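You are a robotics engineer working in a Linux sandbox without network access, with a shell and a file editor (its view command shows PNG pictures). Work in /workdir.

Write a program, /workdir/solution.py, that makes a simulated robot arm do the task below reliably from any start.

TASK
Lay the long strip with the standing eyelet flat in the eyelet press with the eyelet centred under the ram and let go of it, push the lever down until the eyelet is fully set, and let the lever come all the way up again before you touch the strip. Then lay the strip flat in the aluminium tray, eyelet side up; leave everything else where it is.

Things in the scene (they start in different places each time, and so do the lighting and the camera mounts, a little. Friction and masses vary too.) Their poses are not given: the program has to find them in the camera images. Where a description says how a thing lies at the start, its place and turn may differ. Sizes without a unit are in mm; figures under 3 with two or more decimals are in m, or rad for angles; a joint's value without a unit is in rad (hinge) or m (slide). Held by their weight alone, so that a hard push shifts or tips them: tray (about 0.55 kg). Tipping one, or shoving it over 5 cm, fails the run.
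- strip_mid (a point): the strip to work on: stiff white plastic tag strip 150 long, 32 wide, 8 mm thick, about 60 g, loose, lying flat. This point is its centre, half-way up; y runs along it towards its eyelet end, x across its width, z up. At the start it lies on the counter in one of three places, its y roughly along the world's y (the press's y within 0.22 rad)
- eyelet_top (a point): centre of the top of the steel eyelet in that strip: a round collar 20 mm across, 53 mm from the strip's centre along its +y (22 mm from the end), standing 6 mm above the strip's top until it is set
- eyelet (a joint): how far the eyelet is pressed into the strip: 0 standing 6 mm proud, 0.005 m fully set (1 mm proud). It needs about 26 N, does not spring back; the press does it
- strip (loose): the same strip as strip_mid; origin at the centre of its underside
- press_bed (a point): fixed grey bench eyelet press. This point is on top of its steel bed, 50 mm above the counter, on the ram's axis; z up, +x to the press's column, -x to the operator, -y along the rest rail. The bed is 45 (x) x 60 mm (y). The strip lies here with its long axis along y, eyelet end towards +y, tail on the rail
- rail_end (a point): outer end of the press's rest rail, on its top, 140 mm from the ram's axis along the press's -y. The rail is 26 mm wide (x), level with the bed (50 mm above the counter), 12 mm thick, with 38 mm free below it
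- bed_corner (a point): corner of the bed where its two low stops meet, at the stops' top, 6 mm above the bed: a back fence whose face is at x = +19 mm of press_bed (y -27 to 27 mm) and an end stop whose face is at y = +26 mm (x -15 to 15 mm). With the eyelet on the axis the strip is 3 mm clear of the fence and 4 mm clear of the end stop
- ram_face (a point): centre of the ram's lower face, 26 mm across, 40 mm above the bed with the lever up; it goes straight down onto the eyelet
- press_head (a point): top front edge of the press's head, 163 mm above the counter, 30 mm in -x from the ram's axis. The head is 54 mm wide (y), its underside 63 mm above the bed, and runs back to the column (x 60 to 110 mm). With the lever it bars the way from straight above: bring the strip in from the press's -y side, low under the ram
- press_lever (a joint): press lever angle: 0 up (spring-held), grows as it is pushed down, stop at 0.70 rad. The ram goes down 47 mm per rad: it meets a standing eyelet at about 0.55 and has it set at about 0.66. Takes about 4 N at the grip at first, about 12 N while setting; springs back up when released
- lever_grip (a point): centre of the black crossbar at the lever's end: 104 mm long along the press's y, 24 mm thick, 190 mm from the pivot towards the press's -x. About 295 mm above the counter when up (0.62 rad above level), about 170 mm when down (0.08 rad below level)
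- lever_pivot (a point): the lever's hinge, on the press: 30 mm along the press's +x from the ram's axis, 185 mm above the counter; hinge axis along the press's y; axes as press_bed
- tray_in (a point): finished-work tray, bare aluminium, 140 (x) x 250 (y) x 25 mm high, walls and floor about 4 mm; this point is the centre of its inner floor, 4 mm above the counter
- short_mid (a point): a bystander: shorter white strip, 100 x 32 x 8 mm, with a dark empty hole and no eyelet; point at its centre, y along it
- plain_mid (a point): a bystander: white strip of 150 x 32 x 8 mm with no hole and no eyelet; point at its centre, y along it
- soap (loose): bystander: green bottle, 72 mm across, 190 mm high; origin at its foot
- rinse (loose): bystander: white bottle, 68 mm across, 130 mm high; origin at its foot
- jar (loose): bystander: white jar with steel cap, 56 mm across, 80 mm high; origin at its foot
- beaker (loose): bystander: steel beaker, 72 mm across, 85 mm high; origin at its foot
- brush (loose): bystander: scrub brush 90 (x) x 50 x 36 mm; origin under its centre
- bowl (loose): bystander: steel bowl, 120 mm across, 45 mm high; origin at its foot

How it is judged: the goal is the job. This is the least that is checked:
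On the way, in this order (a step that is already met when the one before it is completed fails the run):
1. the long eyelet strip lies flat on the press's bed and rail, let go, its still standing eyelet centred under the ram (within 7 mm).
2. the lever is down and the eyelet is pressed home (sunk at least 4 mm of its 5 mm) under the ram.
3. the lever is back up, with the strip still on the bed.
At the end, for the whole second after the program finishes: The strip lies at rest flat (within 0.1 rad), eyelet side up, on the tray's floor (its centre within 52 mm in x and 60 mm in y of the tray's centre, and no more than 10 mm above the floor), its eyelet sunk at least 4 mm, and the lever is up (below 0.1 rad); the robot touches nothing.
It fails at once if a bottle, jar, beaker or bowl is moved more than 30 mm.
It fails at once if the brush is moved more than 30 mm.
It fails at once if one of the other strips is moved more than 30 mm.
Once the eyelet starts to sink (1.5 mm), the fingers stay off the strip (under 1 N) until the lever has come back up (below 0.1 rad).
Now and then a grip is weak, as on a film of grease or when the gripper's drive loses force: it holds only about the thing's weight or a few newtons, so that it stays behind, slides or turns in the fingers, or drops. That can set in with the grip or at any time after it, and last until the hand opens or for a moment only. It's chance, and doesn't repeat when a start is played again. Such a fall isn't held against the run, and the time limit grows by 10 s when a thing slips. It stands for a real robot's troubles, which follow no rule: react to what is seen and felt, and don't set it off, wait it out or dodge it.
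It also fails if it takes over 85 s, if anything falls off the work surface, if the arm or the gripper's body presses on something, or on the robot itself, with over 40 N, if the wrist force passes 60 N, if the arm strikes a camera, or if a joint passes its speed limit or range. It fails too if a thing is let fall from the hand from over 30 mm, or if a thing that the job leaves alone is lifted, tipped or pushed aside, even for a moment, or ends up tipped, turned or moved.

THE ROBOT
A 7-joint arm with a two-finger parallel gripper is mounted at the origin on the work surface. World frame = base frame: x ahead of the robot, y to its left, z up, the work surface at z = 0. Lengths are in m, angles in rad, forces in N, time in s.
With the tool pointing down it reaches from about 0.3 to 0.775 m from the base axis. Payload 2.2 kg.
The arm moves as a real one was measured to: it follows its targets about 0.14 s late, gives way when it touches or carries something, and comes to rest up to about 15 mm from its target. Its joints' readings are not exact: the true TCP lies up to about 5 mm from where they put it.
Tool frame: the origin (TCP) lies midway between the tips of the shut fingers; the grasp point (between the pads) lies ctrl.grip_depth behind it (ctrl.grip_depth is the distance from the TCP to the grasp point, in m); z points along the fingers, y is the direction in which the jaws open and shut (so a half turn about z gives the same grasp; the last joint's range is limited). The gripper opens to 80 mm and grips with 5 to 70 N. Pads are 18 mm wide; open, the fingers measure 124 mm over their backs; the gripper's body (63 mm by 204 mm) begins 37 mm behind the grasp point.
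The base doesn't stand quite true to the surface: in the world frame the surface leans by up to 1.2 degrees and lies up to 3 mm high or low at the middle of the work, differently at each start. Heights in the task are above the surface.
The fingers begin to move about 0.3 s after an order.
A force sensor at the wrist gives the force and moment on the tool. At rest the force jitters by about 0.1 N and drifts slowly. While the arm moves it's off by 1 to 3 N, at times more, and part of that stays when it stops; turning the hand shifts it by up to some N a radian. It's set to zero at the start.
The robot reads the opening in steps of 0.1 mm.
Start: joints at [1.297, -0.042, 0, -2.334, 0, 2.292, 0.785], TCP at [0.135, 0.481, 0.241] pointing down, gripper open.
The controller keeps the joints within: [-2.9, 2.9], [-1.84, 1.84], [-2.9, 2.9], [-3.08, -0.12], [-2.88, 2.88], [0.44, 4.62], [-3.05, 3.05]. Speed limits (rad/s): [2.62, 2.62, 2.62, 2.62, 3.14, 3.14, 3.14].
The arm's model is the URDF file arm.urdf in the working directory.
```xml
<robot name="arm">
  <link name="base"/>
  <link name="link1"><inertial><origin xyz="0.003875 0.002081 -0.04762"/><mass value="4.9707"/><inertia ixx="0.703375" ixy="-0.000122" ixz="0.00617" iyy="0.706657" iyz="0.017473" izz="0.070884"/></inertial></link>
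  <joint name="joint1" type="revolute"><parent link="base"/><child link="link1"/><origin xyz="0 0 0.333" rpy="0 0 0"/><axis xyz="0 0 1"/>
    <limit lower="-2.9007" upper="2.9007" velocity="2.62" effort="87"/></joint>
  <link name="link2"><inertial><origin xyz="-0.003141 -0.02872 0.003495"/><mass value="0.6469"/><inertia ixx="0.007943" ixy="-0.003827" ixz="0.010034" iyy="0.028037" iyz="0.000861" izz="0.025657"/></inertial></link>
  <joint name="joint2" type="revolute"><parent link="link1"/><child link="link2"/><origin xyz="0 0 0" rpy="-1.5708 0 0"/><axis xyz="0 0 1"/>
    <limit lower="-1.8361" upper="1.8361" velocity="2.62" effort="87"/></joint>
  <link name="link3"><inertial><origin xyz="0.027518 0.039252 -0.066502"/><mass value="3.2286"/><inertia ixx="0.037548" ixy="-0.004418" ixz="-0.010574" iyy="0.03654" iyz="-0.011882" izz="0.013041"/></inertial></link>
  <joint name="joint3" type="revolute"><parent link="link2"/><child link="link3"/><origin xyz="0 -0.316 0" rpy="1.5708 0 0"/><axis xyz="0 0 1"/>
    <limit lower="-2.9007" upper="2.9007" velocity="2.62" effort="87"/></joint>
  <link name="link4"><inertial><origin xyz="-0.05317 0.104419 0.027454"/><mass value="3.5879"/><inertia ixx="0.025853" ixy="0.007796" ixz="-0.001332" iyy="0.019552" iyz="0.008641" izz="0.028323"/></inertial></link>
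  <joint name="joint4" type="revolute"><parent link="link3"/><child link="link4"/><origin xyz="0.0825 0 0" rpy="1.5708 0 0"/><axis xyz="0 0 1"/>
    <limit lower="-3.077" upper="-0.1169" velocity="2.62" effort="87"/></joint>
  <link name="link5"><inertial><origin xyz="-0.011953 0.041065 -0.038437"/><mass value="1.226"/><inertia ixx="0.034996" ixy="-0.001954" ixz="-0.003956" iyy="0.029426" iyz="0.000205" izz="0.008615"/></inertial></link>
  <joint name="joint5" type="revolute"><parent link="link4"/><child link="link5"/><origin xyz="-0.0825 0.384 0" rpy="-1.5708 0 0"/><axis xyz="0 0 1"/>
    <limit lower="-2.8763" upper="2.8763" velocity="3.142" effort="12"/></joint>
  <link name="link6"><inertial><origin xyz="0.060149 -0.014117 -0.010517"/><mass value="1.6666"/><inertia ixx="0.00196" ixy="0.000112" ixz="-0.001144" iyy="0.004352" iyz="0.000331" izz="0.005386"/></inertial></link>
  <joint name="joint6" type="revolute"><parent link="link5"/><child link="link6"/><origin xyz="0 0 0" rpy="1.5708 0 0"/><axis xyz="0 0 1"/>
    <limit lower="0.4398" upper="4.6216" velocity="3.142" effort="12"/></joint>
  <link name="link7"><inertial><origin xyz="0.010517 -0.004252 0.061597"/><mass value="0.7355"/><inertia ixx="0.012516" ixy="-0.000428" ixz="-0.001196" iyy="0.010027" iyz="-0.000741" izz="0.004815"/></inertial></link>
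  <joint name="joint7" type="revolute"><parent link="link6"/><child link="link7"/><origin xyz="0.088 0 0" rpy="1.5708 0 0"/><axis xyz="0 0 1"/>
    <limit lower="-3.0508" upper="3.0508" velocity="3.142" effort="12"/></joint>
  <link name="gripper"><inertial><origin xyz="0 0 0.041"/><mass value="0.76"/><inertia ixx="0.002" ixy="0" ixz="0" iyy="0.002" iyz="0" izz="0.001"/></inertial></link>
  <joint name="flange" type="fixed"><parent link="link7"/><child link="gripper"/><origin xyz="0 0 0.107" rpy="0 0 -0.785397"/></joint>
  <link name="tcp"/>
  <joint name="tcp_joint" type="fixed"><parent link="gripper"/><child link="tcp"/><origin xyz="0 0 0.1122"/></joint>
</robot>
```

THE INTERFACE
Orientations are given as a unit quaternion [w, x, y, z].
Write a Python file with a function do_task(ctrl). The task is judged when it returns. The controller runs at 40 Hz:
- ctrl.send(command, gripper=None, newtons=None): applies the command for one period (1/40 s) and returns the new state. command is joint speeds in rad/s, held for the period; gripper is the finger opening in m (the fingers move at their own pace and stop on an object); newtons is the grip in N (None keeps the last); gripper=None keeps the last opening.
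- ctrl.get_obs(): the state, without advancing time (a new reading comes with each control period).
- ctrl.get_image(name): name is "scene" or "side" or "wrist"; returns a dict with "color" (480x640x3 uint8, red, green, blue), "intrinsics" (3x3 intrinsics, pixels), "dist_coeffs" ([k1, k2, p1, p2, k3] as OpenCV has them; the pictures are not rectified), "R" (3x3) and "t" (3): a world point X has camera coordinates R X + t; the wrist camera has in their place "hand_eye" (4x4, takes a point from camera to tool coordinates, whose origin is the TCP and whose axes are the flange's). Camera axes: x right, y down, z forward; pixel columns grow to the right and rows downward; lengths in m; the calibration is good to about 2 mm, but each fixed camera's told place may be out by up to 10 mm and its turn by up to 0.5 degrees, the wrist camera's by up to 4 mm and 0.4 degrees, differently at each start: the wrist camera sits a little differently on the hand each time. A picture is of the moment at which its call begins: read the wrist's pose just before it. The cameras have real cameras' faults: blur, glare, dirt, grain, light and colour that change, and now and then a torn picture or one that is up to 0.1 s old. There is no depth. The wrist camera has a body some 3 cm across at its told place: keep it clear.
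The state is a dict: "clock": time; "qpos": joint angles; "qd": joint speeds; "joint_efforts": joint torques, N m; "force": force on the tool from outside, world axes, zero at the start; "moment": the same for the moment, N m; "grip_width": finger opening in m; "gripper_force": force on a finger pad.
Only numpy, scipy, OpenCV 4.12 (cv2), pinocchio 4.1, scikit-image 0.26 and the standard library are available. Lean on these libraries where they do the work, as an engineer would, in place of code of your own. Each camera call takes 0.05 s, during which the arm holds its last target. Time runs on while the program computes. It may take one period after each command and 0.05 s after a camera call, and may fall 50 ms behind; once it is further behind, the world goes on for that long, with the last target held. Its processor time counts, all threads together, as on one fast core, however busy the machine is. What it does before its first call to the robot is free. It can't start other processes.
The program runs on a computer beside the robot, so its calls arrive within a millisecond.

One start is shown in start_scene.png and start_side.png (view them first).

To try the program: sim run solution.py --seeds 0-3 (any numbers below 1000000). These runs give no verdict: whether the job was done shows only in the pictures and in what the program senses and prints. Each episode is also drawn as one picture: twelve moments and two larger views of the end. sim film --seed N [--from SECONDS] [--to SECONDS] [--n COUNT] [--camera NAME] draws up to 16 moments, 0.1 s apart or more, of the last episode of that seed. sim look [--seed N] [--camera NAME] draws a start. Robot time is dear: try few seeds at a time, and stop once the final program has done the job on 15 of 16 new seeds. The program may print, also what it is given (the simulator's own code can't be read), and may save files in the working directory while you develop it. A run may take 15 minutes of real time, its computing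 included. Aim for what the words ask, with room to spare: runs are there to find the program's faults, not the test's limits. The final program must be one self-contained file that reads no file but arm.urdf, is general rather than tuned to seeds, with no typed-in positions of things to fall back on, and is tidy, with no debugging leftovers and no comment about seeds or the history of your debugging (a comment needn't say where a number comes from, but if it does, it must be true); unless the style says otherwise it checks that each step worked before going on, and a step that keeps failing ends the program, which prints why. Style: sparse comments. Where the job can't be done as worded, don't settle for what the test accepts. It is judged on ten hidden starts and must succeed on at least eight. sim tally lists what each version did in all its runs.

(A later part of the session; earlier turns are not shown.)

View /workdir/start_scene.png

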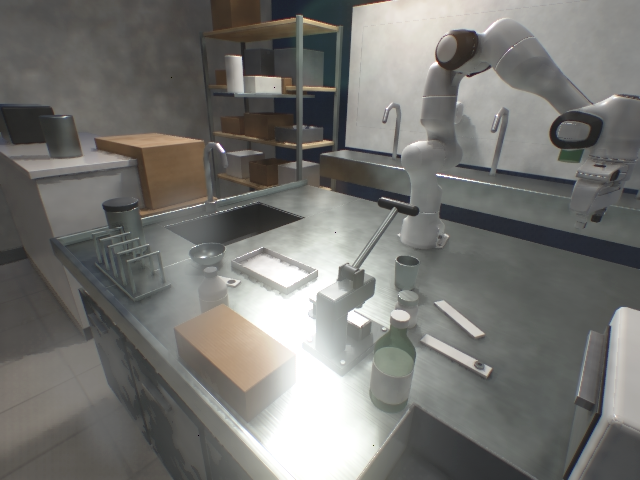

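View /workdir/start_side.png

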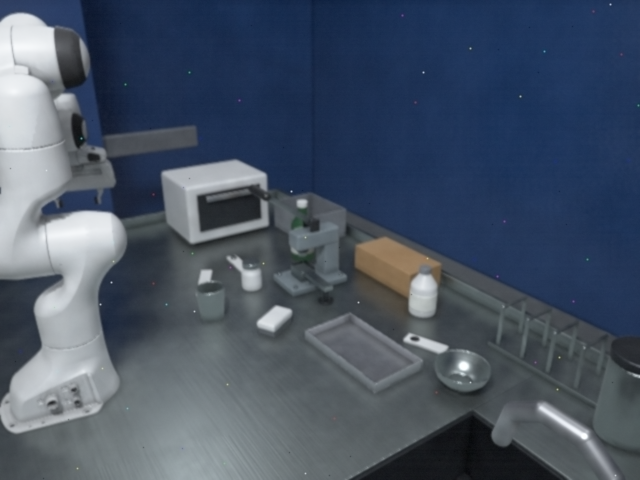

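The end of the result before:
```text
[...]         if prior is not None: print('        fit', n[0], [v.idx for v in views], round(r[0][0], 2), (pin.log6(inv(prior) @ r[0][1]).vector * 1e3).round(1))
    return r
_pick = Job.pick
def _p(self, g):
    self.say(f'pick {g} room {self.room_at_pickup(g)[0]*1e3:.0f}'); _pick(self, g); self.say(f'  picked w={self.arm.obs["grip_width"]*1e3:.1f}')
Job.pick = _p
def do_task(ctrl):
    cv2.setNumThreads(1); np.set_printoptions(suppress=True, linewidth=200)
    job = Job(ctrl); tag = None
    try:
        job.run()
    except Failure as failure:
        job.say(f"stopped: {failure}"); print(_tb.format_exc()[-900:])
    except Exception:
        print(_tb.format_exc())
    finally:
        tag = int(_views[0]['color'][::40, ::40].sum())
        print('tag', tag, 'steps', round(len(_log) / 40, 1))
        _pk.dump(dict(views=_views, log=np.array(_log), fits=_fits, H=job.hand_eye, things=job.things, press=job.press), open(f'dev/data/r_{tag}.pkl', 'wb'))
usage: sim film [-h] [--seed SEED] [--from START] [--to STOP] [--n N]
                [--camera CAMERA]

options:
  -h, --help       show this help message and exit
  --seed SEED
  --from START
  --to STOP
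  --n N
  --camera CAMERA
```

```bash
cd /workdir && ls; cat dev/vw.py dev/inject.py; python3 dev/vw.py 6 f 14 45 0.5; sim film --seed 6 --from 16 --to 40 --n 16
```

```text
arm.urdf
dev
pics
solution.py
start_scene.png
start_side.png
from util import *
sys.path.insert(0,'.')
import solution as V
from solution import *
def load(k):
    d=pickle.load(open(f'dev/data/r{k}.pkl','rb'));d['vs']=[View([p],p['T'],p['w']).mount(d['H']) for p in d['views']];return d
def forces(d,a,b,st=1):
    K=Kinematics();L=d['log']
    for r in L[(L[:,0]>a)&(L[:,0]<b)][::st]:
        print('%.2f'%r[0],K.fk(r[8:15])[:3,3]*1e3,(K.fk(r[1:8])-K.fk(r[8:15]))[:3,3]*1e3,r[15:18],r[18:21]*1e3,round(r[21]*1e3,1),round(r[22],1))
if __name__=='__main__':
    d=load(sys.argv[1]);ims=[];f=d['things']
    if sys.argv[2]=='f': forces(d,*map(float,sys.argv[3:5]),int(sys.argv[5]));sys.exit()
    for i in range(int(sys.argv[2]),min(len(d['vs']),int(sys.argv[3]))):
        items=[((lambda a:a[0] if isinstance(a,tuple) else a)(getattr(V,n)),r[1]) for n,ix,r in d['fits'] if ix[-1]==i]
        if i<6 and f: items=[(PRESS,f['press']),(STANDING[0],f['strip']),(TRAY,f['tray']),(BRUSH,f['brush']),(SHORT_STRIP,f['short strip']),(LONG_STRIP,f['plain strip'])]+[(VESSELS[n][0],f[n]) for n in VESSELS]
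        elif i>7 and d['press'] is not None: items+=[(PRESS,d['press'])]
        im=show(V,d['vs'][i],items);cv2.putText(im,'%d %.1f'%(i,d['views'][i]['clock']),(8,24),0,.7,(0,255,255),2);ims.append(im)
    cv2.imwrite('dev/m0.png',mont(ims,3))

# development only: eases the commanded grip for a moment at a chosen point, to exercise the recovery
_PLAN = dict(PLAN)
_state = dict(picks=0, t0=None, until=-1)
_pick2, _step2, _survey = Job.pick, Arm.step, Job.survey
def _pk2(self, g):
    _state['picks'] += 1; _state['t0'] = None; _state['job'] = self; _pick2(self, g)
Job.pick = _pk2
def _st2(self, q):
    global GRIP_NEWTONS
    t = self.obs['clock']
    if self.holding and _state['t0'] is None: _state['t0'] = t
    e = _PLAN.get(_state['picks'])
    if e and self.holding and t - _state['t0'] > e[0]:
        print('      >>> easing', round(t, 1), e); _state['until'] = t + e[1]; _state['N'] = e[2]; del _PLAN[_state['picks']]
    GRIP_NEWTONS = _state['N'] if t < _state['until'] else 60
    o = self.opening
    if GRIP_NEWTONS < 0: GRIP_NEWTONS = 60; self.opening = .036
    _step2(self, q)
    self.opening = o
Arm.step = _st2
picture: /workdir/pics/part_4_6.png
Traceback (most recent call last):
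  File "/workdir/dev/vw.py", line 13, in <module>
    if sys.argv[2]=='f': forces(d,*map(float,sys.argv[3:5]),int(sys.argv[5]));sys.exit()
                                                            ~~~^^^^^^^^^^^^^
ValueError: invalid literal for int() with base 10: '0.5'
```

View /workdir/pics/part_4_6.png

```bash
cd /workdir && ls -lt pics | head -30; python3 dev/vw.py 6 f 10 60 20
```

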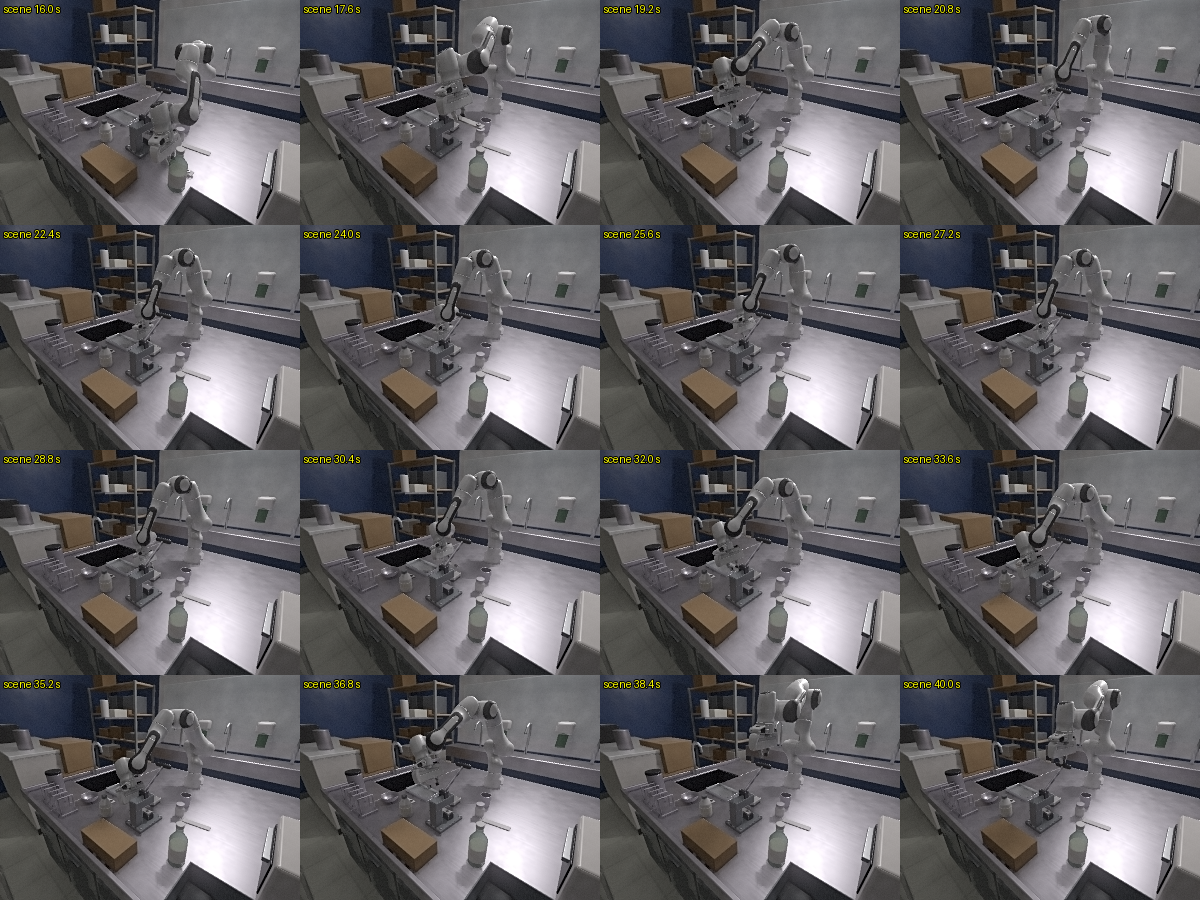

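```text
total 63976
-rw-r--r-- 1 agent agent 1294691 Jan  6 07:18 part_4_6.png
-rw-r--r-- 1 agent agent 1783128 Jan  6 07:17 film_34_10.png
-rw-r--r-- 1 agent agent 1853293 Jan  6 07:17 film_33_9.png
-rw-r--r-- 1 agent agent 1287012 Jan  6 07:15 part_3_6.png
-rw-r--r-- 1 agent agent 1264372 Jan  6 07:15 part_2_6.png
-rw-r--r-- 1 agent agent 1833244 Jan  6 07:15 film_32_2.png
-rw-r--r-- 1 agent agent 1711611 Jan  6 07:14 film_31_6.png
-rw-r--r-- 1 agent agent 1124396 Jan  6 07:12 part_1_6.png
-rw-r--r-- 1 agent agent 1806703 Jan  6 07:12 film_30_8.png
-rw-r--r-- 1 agent agent 1774119 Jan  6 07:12 film_30_7.png
-rw-r--r-- 1 agent agent 1743105 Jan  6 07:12 film_30_6.png
-rw-r--r-- 1 agent agent 1740488 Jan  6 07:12 film_30_2.png
-rw-r--r-- 1 agent agent 1136220 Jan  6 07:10 part_0_2.png
-rw-r--r-- 1 agent agent 1571360 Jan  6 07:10 film_26_6.png
-rw-r--r-- 1 agent agent 1851677 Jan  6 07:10 film_26_5.png
-rw-r--r-- 1 agent agent 1828663 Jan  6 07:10 film_26_2.png
-rw-r--r-- 1 agent agent 1779239 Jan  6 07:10 film_26_0.png
-rw-r--r-- 1 agent agent 1831651 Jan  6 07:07 film_22_3.png
-rw-r--r-- 1 agent agent 1830759 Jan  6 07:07 film_22_2.png
-rw-r--r-- 1 agent agent 1806949 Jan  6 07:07 film_22_1.png
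-rw-r--r-- 1 agent agent 1744312 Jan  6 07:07 film_22_0.png
-rw-r--r-- 1 agent agent 1825356 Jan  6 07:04 film_18_4.png
-rw-r--r-- 1 agent agent 1672928 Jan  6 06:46 film_17_11.png
-rw-r--r-- 1 agent agent 1684921 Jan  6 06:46 film_17_10.png
-rw-r--r-- 1 agent agent 1675438 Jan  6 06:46 film_17_9.png
-rw-r--r-- 1 agent agent 1620936 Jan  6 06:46 film_17_8.png
-rw-r--r-- 1 agent agent 1625525 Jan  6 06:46 film_17_7.png
-rw-r--r-- 1 agent agent 1690095 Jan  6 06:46 film_17_6.png
-rw-r--r-- 1 agent agent 1690353 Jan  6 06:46 film_17_5.png
10.02 [ 607.3 -138.   178.5] [ 0.6 -0.   0.9] [-1.3  1.4  1.7] [-473.9   28.    31. ] 79.9 0.0
10.68 [ 602.2 -119.   107.3] [-0.2 -0.4  0.9] [-1.   0.1 -3. ] [-562.3   55.3   21.8] 79.9 0.0
11.63 [ 605.5 -115.4  115.2] [3.8 3.9 8.2] [-2.  -2.1 -0.8] [-797.9  168.6   56.6] 79.9 0.0
12.13 [678.5  49.3 245.2] [-1.3 16.5 -1.9] [ 0.9 -1.5  5.6] [-596.7  -77.5  -23.9] 48.5 0.0
12.63 [654.  194.3  96.8] [-0.5  0.3 -7.5] [ 1.7 -2.1 -0.7] [-717.2   24.3    2.2] 48.0 0.0
13.29 [650.  193.6  63.3] [ 1.  -0.4  0.4] [-1.1  0.3  1.6] [-507.1   27.4    6.2] 48.0 0.0
13.79 [653.  196.   21.4] [-0.1 -0.3 -2. ] [-0.9  0.1  2.3] [-515.9   26.     9.3] 48.0 0.0
14.29 [652.7 195.6  13.7] [ 0.2  0.1 -1. ] [-1.3  0.9  2.2] [-503.    21.7   14.9] 48.0 0.0
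14.79 [653.1 195.7   6.8] [-0.2 -0.  -2.2] [-4.3 -0.9  7.6] [-446.3  687.8  227.1] 48.0 3.0
15.29 [653.3 195.8   7.1] [-0.4 -0.1  0.8] [-3.7 -0.7  5.5] [-565.1  595.8  216. ] 48.0 1.6
15.79 [653.1 196.3   7.2] [-0.2 -0.6  0.8] [-2.3  0.7  3.2] [-453.4  270.1  111.3] 31.1 60.1
16.29 [652.6 195.6  45.1] [0.4 0.1 0.9] [-1.8 -1.   1.1] [-622.9   41.8    6.2] 31.1 60.0
17.11 [653.8 195.4  54.1] [ 0.1 -1.4  6.7] [-1.9  1.7 -0.3] [-685.9   84.6   20.7] 31.1 60.0
17.61 [663.9 128.1 232.1] [ 6.  -6.9  6.5] [-1.9  1.2  1.6] [-387.6  134.6   68.6] 31.1 60.0
18.11 [649.1 -71.3 256.2] [ -4.3 -12.   -2. ] [-0.6 -1.9  0.7] [-589.4  -26.2   -7.3] 31.1 60.0
18.61 [ 568.8 -143.9  174.9] [ 1.6 -0.2 -0.7] [-1.6  1.4 -1.3] [-670.1  150.6   66.6] 31.1 60.0
19.38 [ 558.4 -144.7  176.9] [-9.2  0.3  3.6] [ 2.2  0.3 -0.2] [-595.4 -282.4  -86.9] 30.9 60.0
19.88 [ 393.4 -106.2  152.6] [-5.2  2.6 -2. ] [-2.1  0.1  5. ] [-75.  -29.4  32.7] 30.9 60.0
20.38 [371.7 -99.1 137.3] [ 1.2 -0.  -3.1] [-0.8  1.2  1.4] [-605.8   -1.9    4.7] 30.9 60.0
20.88 [ 372.6 -115.5  112.5] [-0.9 -3.7 -3.1] [-0.7  1.7  8.7] [ 615.4 -170.3  -63.3] 30.9 60.0
21.38 [ 369.6 -151.5   90.3] [ 0.2 -1.8 -1.3] [-0.1  2.4  6.4] [472.1 -90.1 -20.7] 31.1 60.0
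21.88 [ 368.2 -177.2   59.6] [ 0.3 -0.8 -1.6] [-0.8  1.2  6.3] [374.1 -47.7   4.4] 31.2 60.0
22.38 [ 367.8 -190.9   22.7] [-0.  -0.2 -1.5] [0.  0.2 5.4] [354.6 -78.9 -67.6] 31.3 60.0
22.88 [ 367.8 -192.1   16.5] [-0.   0.2 -1.2] [-0.5  1.7  6. ] [ 372.6 -147.7  -87.8] 31.3 60.0
23.38 [ 367.3 -192.8    8.4] [ 0.4  0.9 -1.1] [-5.1 -0.8 11.6] [471.4 729.4 242.7] 31.3 62.0
23.88 [ 367.4 -192.7    8.4] [ 0.3  0.7 -0. ] [-5.3 -2.1 11.5] [174.8 878.7 287.4] 31.3 61.4
24.38 [ 369.3 -191.2    9.8] [-1.5 -0.8  5. ] [-0.3  0.2  1.7] [-581.8  -57.2  -27.6] 48.0 0.0
24.88 [ 367.6 -191.8   22.8] [ 0.1 -0.1  0.6] [-1.1  0.5  2. ] [-525.9   10.4    1.1] 48.0 0.0
25.38 [ 367.6 -192.4   54.9] [-0.  -0.3  3.5] [-0.6  0.2  2.8] [-498.6   10.4   19.3] 48.0 0.0
25.98 [ 366.4 -185.4   69.2] [ 0.3  1.2 -1.3] [-0.8  0.3  3. ] [-600.1   19.7    1.7] 48.0 0.0
26.63 [ 368.4 -173.2   69.7] [0.  0.4 0.3] [-1.2  0.5  3.1] [-796.9    4.3   23.8] 48.0 0.0
27.13 [ 368.3 -167.8   34.2] [-0.   0.2 -2.5] [-0.1  1.8  2.7] [-779.7  -12.5   13. ] 48.0 0.0
27.63 [ 368.1 -167.3   17.5] [ 0.1  0.2 -0.2] [-1.   0.8  2.9] [-778.8   18.8   32.5] 48.0 0.0
28.13 [ 368.4 -167.2   10.3] [-0.2  0.1 -1. ] [-3.7  0.3  7.8] [-326.   552.2  292.4] 48.0 2.5
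28.63 [ 368.4 -167.3   10.6] [-0.2  0.1  0.7] [-2.8  0.4  5.2] [-535.   416.5  231. ] 48.0 1.2
29.13 [ 368.4 -167.4   10.9] [-0.2  0.2  1.3] [-1.6  0.5  1.6] [-811.5   91.3   37.2] 30.9 60.0
29.63 [ 367.8 -167.1   51.2] [ 0.4 -0.  -0.4] [-1.   0.7  2.4] [-847.4   72.5   58.5] 30.9 60.0
30.32 [ 375.3 -167.8   61.6] [7.3 0.4 5.8] [-4.5 -0.7  1.4] [-1011.    302.7   195. ] 30.9 60.0
30.82 [ 549.8 -134.9  159.2] [5.5 2.9 4.2] [1.7 1.8 0.9] [-788.1 -202.3  -95.5] 30.9 60.0
31.49 [ 572.1 -123.5  174.8] [-0.8 -0.6 -1.7] [-1.8  0.7  2.2] [-878.6   11.7   17.7] 30.9 60.0
31.99 [ 570.9 -123.8  109.6] [ 0.5  0.  -4.5] [-2.1  1.2  2.6] [-885.9    5.7   30.2] 30.9 60.0
32.49 [ 572.  -123.8   69.6] [-0.7  0.2 -0. ] [-1.   0.8  2.5] [-877.9   -4.3   27.6] 30.9 60.0
33.16 [586.6 -96.   67.9] [1.3 1.6 0.3] [-1.9  1.1  2.5] [-870.3    0.3   31.4] 30.9 60.0
33.66 [604.5 -62.9  64.6] [ 0.  -0.6  0.3] [-1.9  1.1  2.5] [-860.5  -17.     0.3] 30.9 60.0
34.16 [604.2 -63.5  59.7] [ 0.3 -0.  -0.4] [-0.8  0.6  1.3] [-889.4  -10.    37.5] 30.9 60.0
34.66 [605.1 -63.7  58.3] [-0.6  0.2 -0.3] [-1.7  0.7  8.6] [-186.6   32.2  149.8] 30.9 60.0
35.16 [604.8 -63.5  58.1] [-0.3 -0.   0.3] [-0.8  1.1  3. ] [-766.   -10.9   24.1] 35.1 0.0
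35.66 [605.9 -68.2  77.8] [-1.5 -4.8  4.7] [-1.4  2.3  1.3] [-642.3  -39.3   13.1] 48.0 0.0
36.16 [603.9 -98.5 108. ] [-0.  -0.3  0.2] [-1.2  0.8  2.9] [-754.    -4.9   27.8] 48.0 0.0
36.89 [592.6 -87.6 216.7] [-6.3  7.1 10.8] [-0.8 -0.8  2.4] [-772.2 -169.5  -60.1] 48.0 0.0
37.39 [492.   -3.4 358. ] [ 2.7  6.3 -2.7] [-2.   3.4 -0. ] [112.5 167.7 -34.1] 48.0 0.0
37.99 [493.1  19.4 350.6] [-0.   0.1  0.2] [-1.1  0.3  0. ] [ 18.3  19.5 -11.1] 48.0 0.0
38.49 [493.1  19.7 350.6] [ 0.  -0.2  0.2] [-1.1  0.4  0. ] [  8.   16.6 -16. ] 19.9 0.0
38.99 [495.1  18.6 343.2] [ 1.9 -0.9 -5.5] [-1.5  1.8 -0.2] [ 18.9  31.5 -13.8] 0.5 0.0
39.49 [501.6  15.6 321.2] [-0.6 -0.1 -0.2] [-1.4  0.6  0.8] [  0.7  39.5 -34.5] 0.5 0.0
39.99 [493.6  15.4 311.9] [-0.7  0.5 -0.2] [0.3 0.3 0.8] [  40.7 -144.   -18.8] 0.5 0.8
40.49 [486.   15.8 302.7] [-0.6  0.5 -0.8] [-0.3  0.3  2.5] [  92.9 -129.   -21.7] 0.5 1.0
40.99 [479.9  16.2 293.8] [-1.5  0.4 -2.5] [ 1.4 -0.2  3.5] [ -33.5 -287.9  -15.6] 0.5 0.9
41.49 [461.5  17.4 258.1] [-0.9  0.  -2.6] [0.6 0.5 0.3] [ 115.3 -387.   -21. ] 0.5 1.1
41.99 [451.   17.9 224.3] [ 0.4 -0.1  0.2] [-0.9  1.4  1.3] [ 284.5 -128.6  -17.2] 0.5 1.3
42.49 [450.   18.  218.4] [ 0.3 -0.2 -0.5] [-1.5  1.6  2.7] [362.7  12.2 -12.5] 0.5 1.5
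42.99 [448.7  18.1 208.8] [-0.1 -0.3 -3.2] [-3.7  2.5 10.1] [510.1 432.4 -11. ] 0.5 4.9
43.49 [447.7  18.2 194.2] [ 0.2 -0.4 -1.1] [-3.8  3.  10.1] [675.9 642.9   1.8] 0.4 5.0
43.99 [447.6  18.3 190.5] [ 0.1 -0.4 -4.3] [-10.1   3.8  24. ] [ 754.3 2001.5    3.3] 0.4 12.3
44.49 [451.1  17.9 210.8] [-0.3 -0.1  8.9] [-3.2  1.3  2.1] [ 67.6 497.6 -10. ] 0.5 1.3
44.99 [465.2  17.  263.9] [0.4 0.2 3.4] [-0.3 -0.2  0.8] [-210.8 -218.7  -13.6] 0.5 0.8
45.49 [489.2  16.  307.8] [ 2.5 -0.   2. ] [-1.4  1.3  1.7] [-70.8 149.9 -11.2] 0.5 1.1
45.99 [493.4  15.6 350.8] [0.  0.5 0. ] [-1.5  1.5  1.1] [ -0.8  42.2 -17.8] 0.5 0.0
47.12 [494.6  -0.4 355.7] [ 2.1 -9.2  0.4] [-1.7  2.3 -1.8] [263.   75.6  -0.9] 48.0 0.0
47.62 [ 571.9 -108.2  182.1] [  3.9  -1.9 -11.2] [-1.6 -2.2  0.3] [-642.6   11.    21.2] 48.0 0.0
48.12 [ 603.1 -119.6  106. ] [-0.9  1.1  0.2] [-1.2  1.2  1.8] [-529.3  -20.7    8.2] 48.0 0.0
48.77 [603.4 -95.   84.7] [-0.1  1.8 -0.6] [-1.1  1.6  1.9] [-511.8   12.5   -0.1] 48.0 0.0
49.27 [603.6 -83.9  63.6] [-0.  -0.1  0.2] [-1.4  0.7  1.7] [-510.1   35.1   11.8] 48.0 0.0
49.77 [603.4 -84.1  55.7] [0.2 0.1 0.3] [-1.4  0.7  1.4] [-504.9   17.4   21.2] 48.0 0.0
50.27 [603.4 -84.1  55.7] [0.1 0.  0.3] [-1.2  1.1  1.4] [-516.8   38.8   33.9] 31.2 60.0
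50.77 [ 595.1 -100.5   65.7] [-2.1 -3.1  0.2] [-0.5  0.7  0.1] [-617.5   21.7   37.1] 32.0 5.0
51.27 [ 571.2 -143.6   67.6] [-0.2  0.2  0.1] [-1.2 -0.1 -0.2] [-730.9   90.5   40.7] 31.2 60.0
51.94 [ 570.8 -144.    73.3] [-0.2 -0.3  3.4] [-0.6  2.5  0.9] [-657.    -4.6   11.2] 31.2 60.0
52.44 [ 570.6 -144.1  123.4] [-0.  -0.2  3.1] [-1.   1.4  0.5] [-614.1    1.5   13. ] 31.2 60.0
52.94 [ 569.7 -144.2  171.7] [ 0.8 -0.1  0.1] [-1.6  0.9  1.8] [-572.6   24.6   32.1] 31.2 60.0
53.44 [ 541.2 -197.9  161.7] [ -7.5 -10.3  -1.4] [-0.5  2.4  1. ] [-537.  -110.8  -32.7] 31.2 60.0
53.94 [ 474.1 -281.2  144.5] [ 0.4 -0.2 -0.2] [-0.9  1.1  1. ] [-599.9   33.8    9.4] 31.2 60.0
54.44 [ 473.4 -283.5  114.6] [ 1.  -1.5 -0.4] [-0.8  1.1 -0.1] [-575.7   67.3   23.6] 31.2 60.0
54.94 [ 474.  -319.   100.2] [-0.5 -2.4 -0.7] [-1.2  0.3  0.4] [-582.5   26.    15.1] 31.2 60.0
55.44 [ 473.2 -349.4   75. ] [-0.2 -1.8 -1.8] [-1.1  0.8  0.7] [-578.8   37.4   24.9] 31.2 60.0
55.94 [ 473.1 -369.5   40.3] [ 0.1 -0.4 -2.1] [-1.8  1.7  1.3] [-600.1   50.2   22.8] 31.2 60.0
56.44 [ 473.9 -376.1   18.7] [-0.2  0.1 -0.3] [-1.1  1.5  3.2] [-195.    53.8   45.7] 31.2 60.0
56.94 [ 473.5 -376.2   13.1] [ 0.2  0.2 -2.1] [-0.3  0.3  6.1] [228.9  11.6 -21. ] 31.2 60.0
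57.44 [ 473.7 -376.4   11.5] [-0.   0.5 -0.1] [-2.4  2.   8.8] [773.5 326.1 110.8] 31.2 60.6
57.94 [ 474.2 -375.9   11.5] [-0.5 -0.  -0.1] [0.8 0.9 8.5] [   0.8 -214.1 -126.8] 47.2 3.5
58.44 [ 474.4 -376.2   26.2] [-0.7  0.2  0.2] [-1.   0.8  2.3] [-495.9   30.9   20.1] 48.0 0.0
58.94 [ 473.9 -376.2   31.3] [-0.2  0.1  5. ] [-1.5  0.3 -0.2] [-549.8   56.7    8.4] 48.0 0.0
59.44 [ 473.1 -375.7   71. ] [ 0.7 -0.8  0.5] [-1.4  1.1  1.8] [-459.1   73.9   37.1] 48.0 0.0
```

```bash
cd /workdir && sim film --seed 6 --from 0 --to 60 --n 2 --camera side;  sim film --seed 6 --from 0 --to 60 --n 2 --camera scene; python3 -c "
import cv2,glob
for f in sorted(glob.glob('pics/part_*_6.png')): print(f,cv2.imread(f).shape)
import pickle,numpy as np
d=pickle.load(open('dev/data/r6.pkl','rb'))
for k,T in d['things'].items(): print(k,T[:3,3].round(3), round(np.arctan2(T[1,0],T[0,0]),2))
"
```

View /workdir/pics/film_31_6.png

```text
picture: /workdir/pics/part_5_6.png
picture: /workdir/pics/part_6_6.png
pics/part_1_6.png (900, 1200, 3)
pics/part_2_6.png (900, 1200, 3)
pics/part_3_6.png (900, 1200, 3)
pics/part_4_6.png (900, 1200, 3)
pics/part_5_6.png (450, 1200, 3)
pics/part_6_6.png (450, 1200, 3)
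press [0.608 0.011 0.002] -0.05
strip [0.653 0.235 0.   ] -0.04
plain strip [0.472 0.244 0.004] 0.14
tray [ 0.475 -0.354 -0.003] -0.03
brush [ 0.459 -0.065  0.004] 0.09
short strip [ 0.62  -0.335 -0.001] 0.12
soap [0.745 0.281 0.001] 0.0
bowl [ 0.704 -0.423 -0.002] -0.0
rinse [ 0.728 -0.21  -0.002] 0.0
beaker [0.337 0.104 0.007] -0.0
jar [0.449 0.128 0.003] -0.0
```

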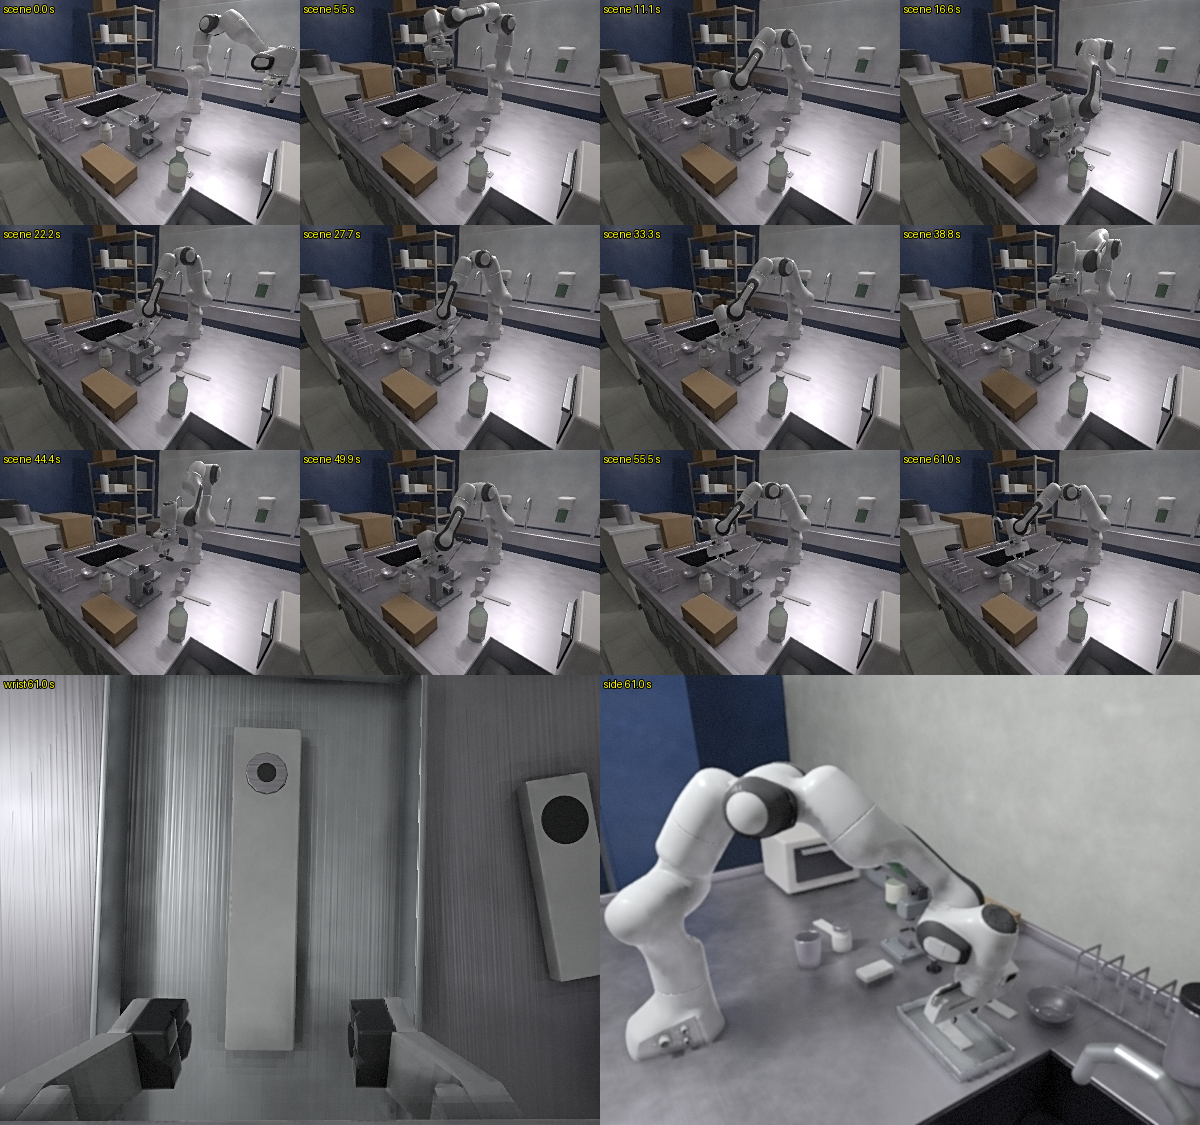

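```bash
cd /workdir && python3 -c "
import cv2,numpy as np
out=[]
for f in ('5','6'):
    im=cv2.imread(f'pics/part_{f}_6.png');a,b=im[:,:600],im[:,600:]
    d=np.clip(128+3*(cv2.GaussianBlur(a,(0,0),.8).astype(int)-cv2.GaussianBlur(b,(0,0),.8)),0,255).astype(np.uint8)
    out.append(np.hstack([a,b,d]))
cv2.imwrite('dev/m1.png',np.vstack(out))"
```

View /workdir/dev/m1.png

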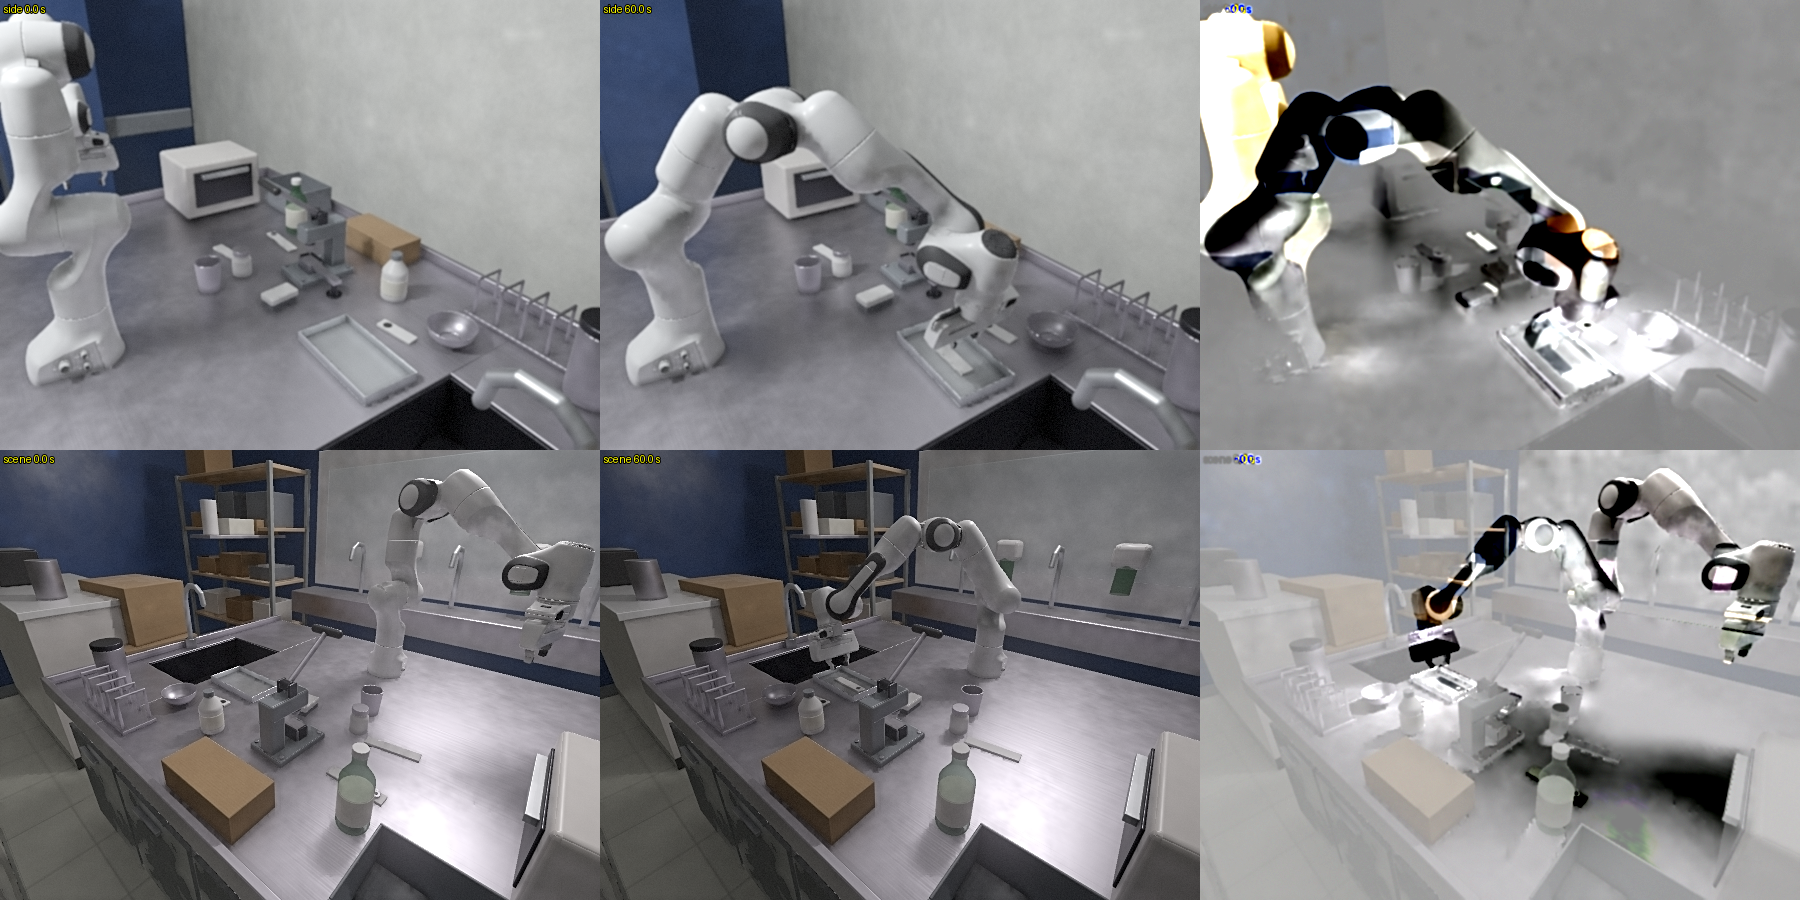

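```bash
cd /workdir && cat dev/ed.py dev/armsim.py dev/t5.py dev/t7.py dev/t8.py dev/util.py
```

```text
s=open('/workdir/solution.py').read()
def rep(a,b,n=1):
    global s
    assert s.count(a)==n,(a,s.count(a))
    s=s.replace(a,b)
def between(a,b,new):
    global s
    i=s.index(a);j=s.index(b,i);s=s[:i]+new+s[j:]
def save(): open('/workdir/solution.py','w').write(s)
import numpy as np,pinocchio as pin
class Fake:
    grip_depth=.0088
    def __init__(s,q0=(1.297,-.042,0,-2.334,0,2.292,.785),fs=1.,floor=None):
        s.m=pin.buildModelFromUrdf('arm.urdf');s.d=s.m.createData();s.f=s.m.getFrameId('gripper');s.ft=s.m.getFrameId('tcp')
        s.q=np.array(q0,float);s.v=np.zeros(7);s.qc=s.q.copy();s.prev=s.qc.copy();s.t=0;s.fs=fs;s.floor=floor;s.F=np.zeros(3)
    def get_obs(s):return dict(clock=s.t,qpos=s.q.copy(),qd=s.v+np.random.randn(7)*.001,force=s.F.copy(),moment=np.zeros(3),grip_width=.08,gripper_force=0,joint_efforts=np.zeros(7))
    def send(s,v,gripper=None,newtons=None):
        new=s.qc+np.array(v)/40;h=.0025
        fr=np.array([.7,1.45,.7,.85,1.07,.49,.39])*s.fs;b=np.array([0,-.6,-.25,.45,0,0,0])
        J=pin.computeFrameJacobian(s.m,s.d,s.q,s.f,pin.LOCAL_WORLD_ALIGNED).copy()
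        K=np.diag([40,30,50,25,35,25,10.])+J.T@np.diag([400]*3+[15]*3)@J;D=np.diag([4,6,5,5,3,2,1.])+J.T@np.diag([37]*3+[2]*3)@J
        M=pin.crba(s.m,s.d,s.q).copy();M=np.triu(M)+np.triu(M,1).T+np.diag([.17,.28,.1,.14,.03,.045,.037])
        A=M+h*D;C=pin.nonLinearEffects(s.m,s.d,s.q,s.v).copy()-pin.computeGeneralizedGravity(s.m,s.d,s.q)
        for i in range(10):
            tgt=s.prev+(s.qc-s.prev)*min(1,(i+3)/10)
            tau=K@(tgt-s.q)-b-C
            if s.floor is not None:
                Jt=pin.computeFrameJacobian(s.m,s.d,s.q,s.ft,pin.LOCAL_WORLD_ALIGNED);z=pin.updateFramePlacement(s.m,s.d,s.ft).translation[2]
                s.F=np.array([0,0,max(0,(s.floor-z)*3e4-100*(Jt[2]@s.v)*(z<s.floor))]);tau=tau+Jt[:3].T@s.F
            rhs=M@s.v+h*tau;v=s.v.copy()
            for it in range(8):
                for j in range(7):
                    r=rhs[j]-A[j]@v+A[j,j]*v[j];v[j]=np.sign(r)*max(0,abs(r)-h*fr[j])/A[j,j]
            s.v=v;s.q=s.q+h*v
        s.prev=s.qc;s.qc=new;s.t+=1/40
        return s.get_obs()
if __name__=='__main__':
    import pickle
    np.set_printoptions(precision=2,suppress=True,linewidth=200)
    sh,L=pickle.load(open('dev/data/p2.pkl','rb'))
    f=Fake(L[0,8:15]);f.qc=L[0,1:8].copy();f.prev=f.qc.copy();E=[]
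    for i in range(1,len(L)):
        for k in range(int(round((L[i,0]-L[i-1,0])*40))-1):f.send(np.zeros(7))
        o=f.send((L[i,1:8]-f.qc)*40);E.append(o['qpos']-L[i,8:15])
    print(np.mean(E,0)*1e3,np.std(E,0)*1e3)
    print(L[-200::3,15:18].T)
from util import *
sys.path.insert(0,'.')
from solution import *
from armsim import Fake
for k in range(12):
    sh,_=pickle.load(open(f'dev/data/s{k}.pkl','rb'));H=sh[2]['hand_eye'];t0=time.time()
    vs=[View([s],s['T'],s['w']) for s in sh[3:]];H=calibrate(vs,H);vs=[v.mount(H) for v in vs]
    try:f=find_things(vs)
    except Failure as e: print(k,e);continue
    t1=time.time();j=Job(Fake());j.things=f;j.press=f['press'];j.strip=f['strip'];j.plan=Planner(j.arm,f)
    g,d=j.grasp_for_press();t2=time.time();rp,qp=j.plan.stance(j.press_poses(g))
    print(k,'%.1f %.2f'%(t1-t0,t2-t1),g,d,'press %.0f sw %.1f'%(rp*1e3,qp[2]),'pick %.0f'%(j.room_at_pickup(g)[0]*1e3),'tray %.0f'%(j.tray_place(g)[0]*1e3),'jar',f['jar'][:2,3]*1e3,'bowl',f['bowl'][:2,3]*1e3)
    if not d:
        rooms={a:j.room_at_pickup(a)[0] for a in ANY_GRASPS};a=j.best_grasp(rooms);s=j.free_spot(j.strip,[g,a]);print('   stage',a,rooms[a],j.strip[:2,3]*1e3,s[:2,3]*1e3,time.time()-t2);j.strip=s
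    t=time.time();q0=j.room_at_pickup(g)[1];r=j.plan.route(q0,qp,inv(tool_on_strip(g)));print('   route %.2f'%(time.time()-t),[(j.arm.fk(q)[:3,3]*1e3).round().tolist() for q in r],len(j.arm.trajectory(r,.45,.45))/40)
from vw import *
from armsim import Fake
d=load(sys.argv[1]);f=d['things'];j=Job(Fake());j.things=f;j.press=f['press'];j.strip=f['strip'];j.plan=Planner(j.arm,f)
for n in f:print(n,apply(inv(f['press']),f[n][:3,3])*1e3)
for g in PRESS_GRASPS:print(g,[round(j.plan.gap(moved(T,HAND_BALLS))*1e3) for T in j.press_poses(g)])
from vw import *
for k,off in [(0,None),(2,None),(5,None),(1,None),(3,None)]:
    d=load(k);seen=set()
    for n,ix,(sc,T) in d['fits']:
        if n not in('STANDING','PRESSED') or ix[0] in seen:continue
        v=d['vs'][ix[0]];seen.add(ix[0])
        if abs(v.opening-.032)>.003:continue
        whole=getattr(V,n)[0];o=-(inv(T)@v.tool)[1,3];pads=pose((0,-o,.004));out=[]
        for E in (.025,.012,.006):
            V.EDGE=E
            def best(ps,ys):return ranked(whole,[T@pads@pose(pitch=p)@inv(pads)@pose((0,y*MM,0)) for p in ps for y in ys],[v],[0.001,0.003,0.0005,0.005,0.003,0.01],(10,5,3))[0][0]
            out+=[best([0],(0,-4,4)),best((.15,-.12),(0,-8,8)),best((-.2,-.3,-.45,-.65,-.9),(0,-8,8)),0]
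        print(k,ix,np.round(out,2)*100)
import sys,pickle,time;sys.path.insert(0,'dev')
from mont import mont
import numpy as np,cv2
np.set_printoptions(precision=1,suppress=True,linewidth=200)
def show(V,v,items,sc=1):
    g=np.log1p(v.grey/v.floor/2);g=(255*g/g.max()).astype(np.uint8);im=cv2.cvtColor(cv2.resize(g,None,fx=sc,fy=sc,interpolation=cv2.INTER_CUBIC),cv2.COLOR_GRAY2BGR)
    m=cv2.resize(v.valid,im.shape[1::-1])==0;im[m,0]=np.minimum(255,im[m,0].astype(int)+50)
    for i,(s,T) in enumerate(items):
        p=s.outline(V.apply(V.inv(T),v.camera[:3,3]))[0];uv,l=v.project(V.apply(T,p))
        for a in uv[l[:,2]>.02]:
            if abs(a).max()<3000:cv2.circle(im,tuple((((a+.5)*sc-.5)*8).astype(int).tolist()),8,[(0,0,255),(0,255,0),(0,255,255),(255,0,255),(255,160,0)][i%5],-1,cv2.LINE_AA,3)
    return im
def p6(T):
    import pinocchio as pin
    return np.r_[T[:3,3],pin.log3(T[:3,:3])]*1e3
```

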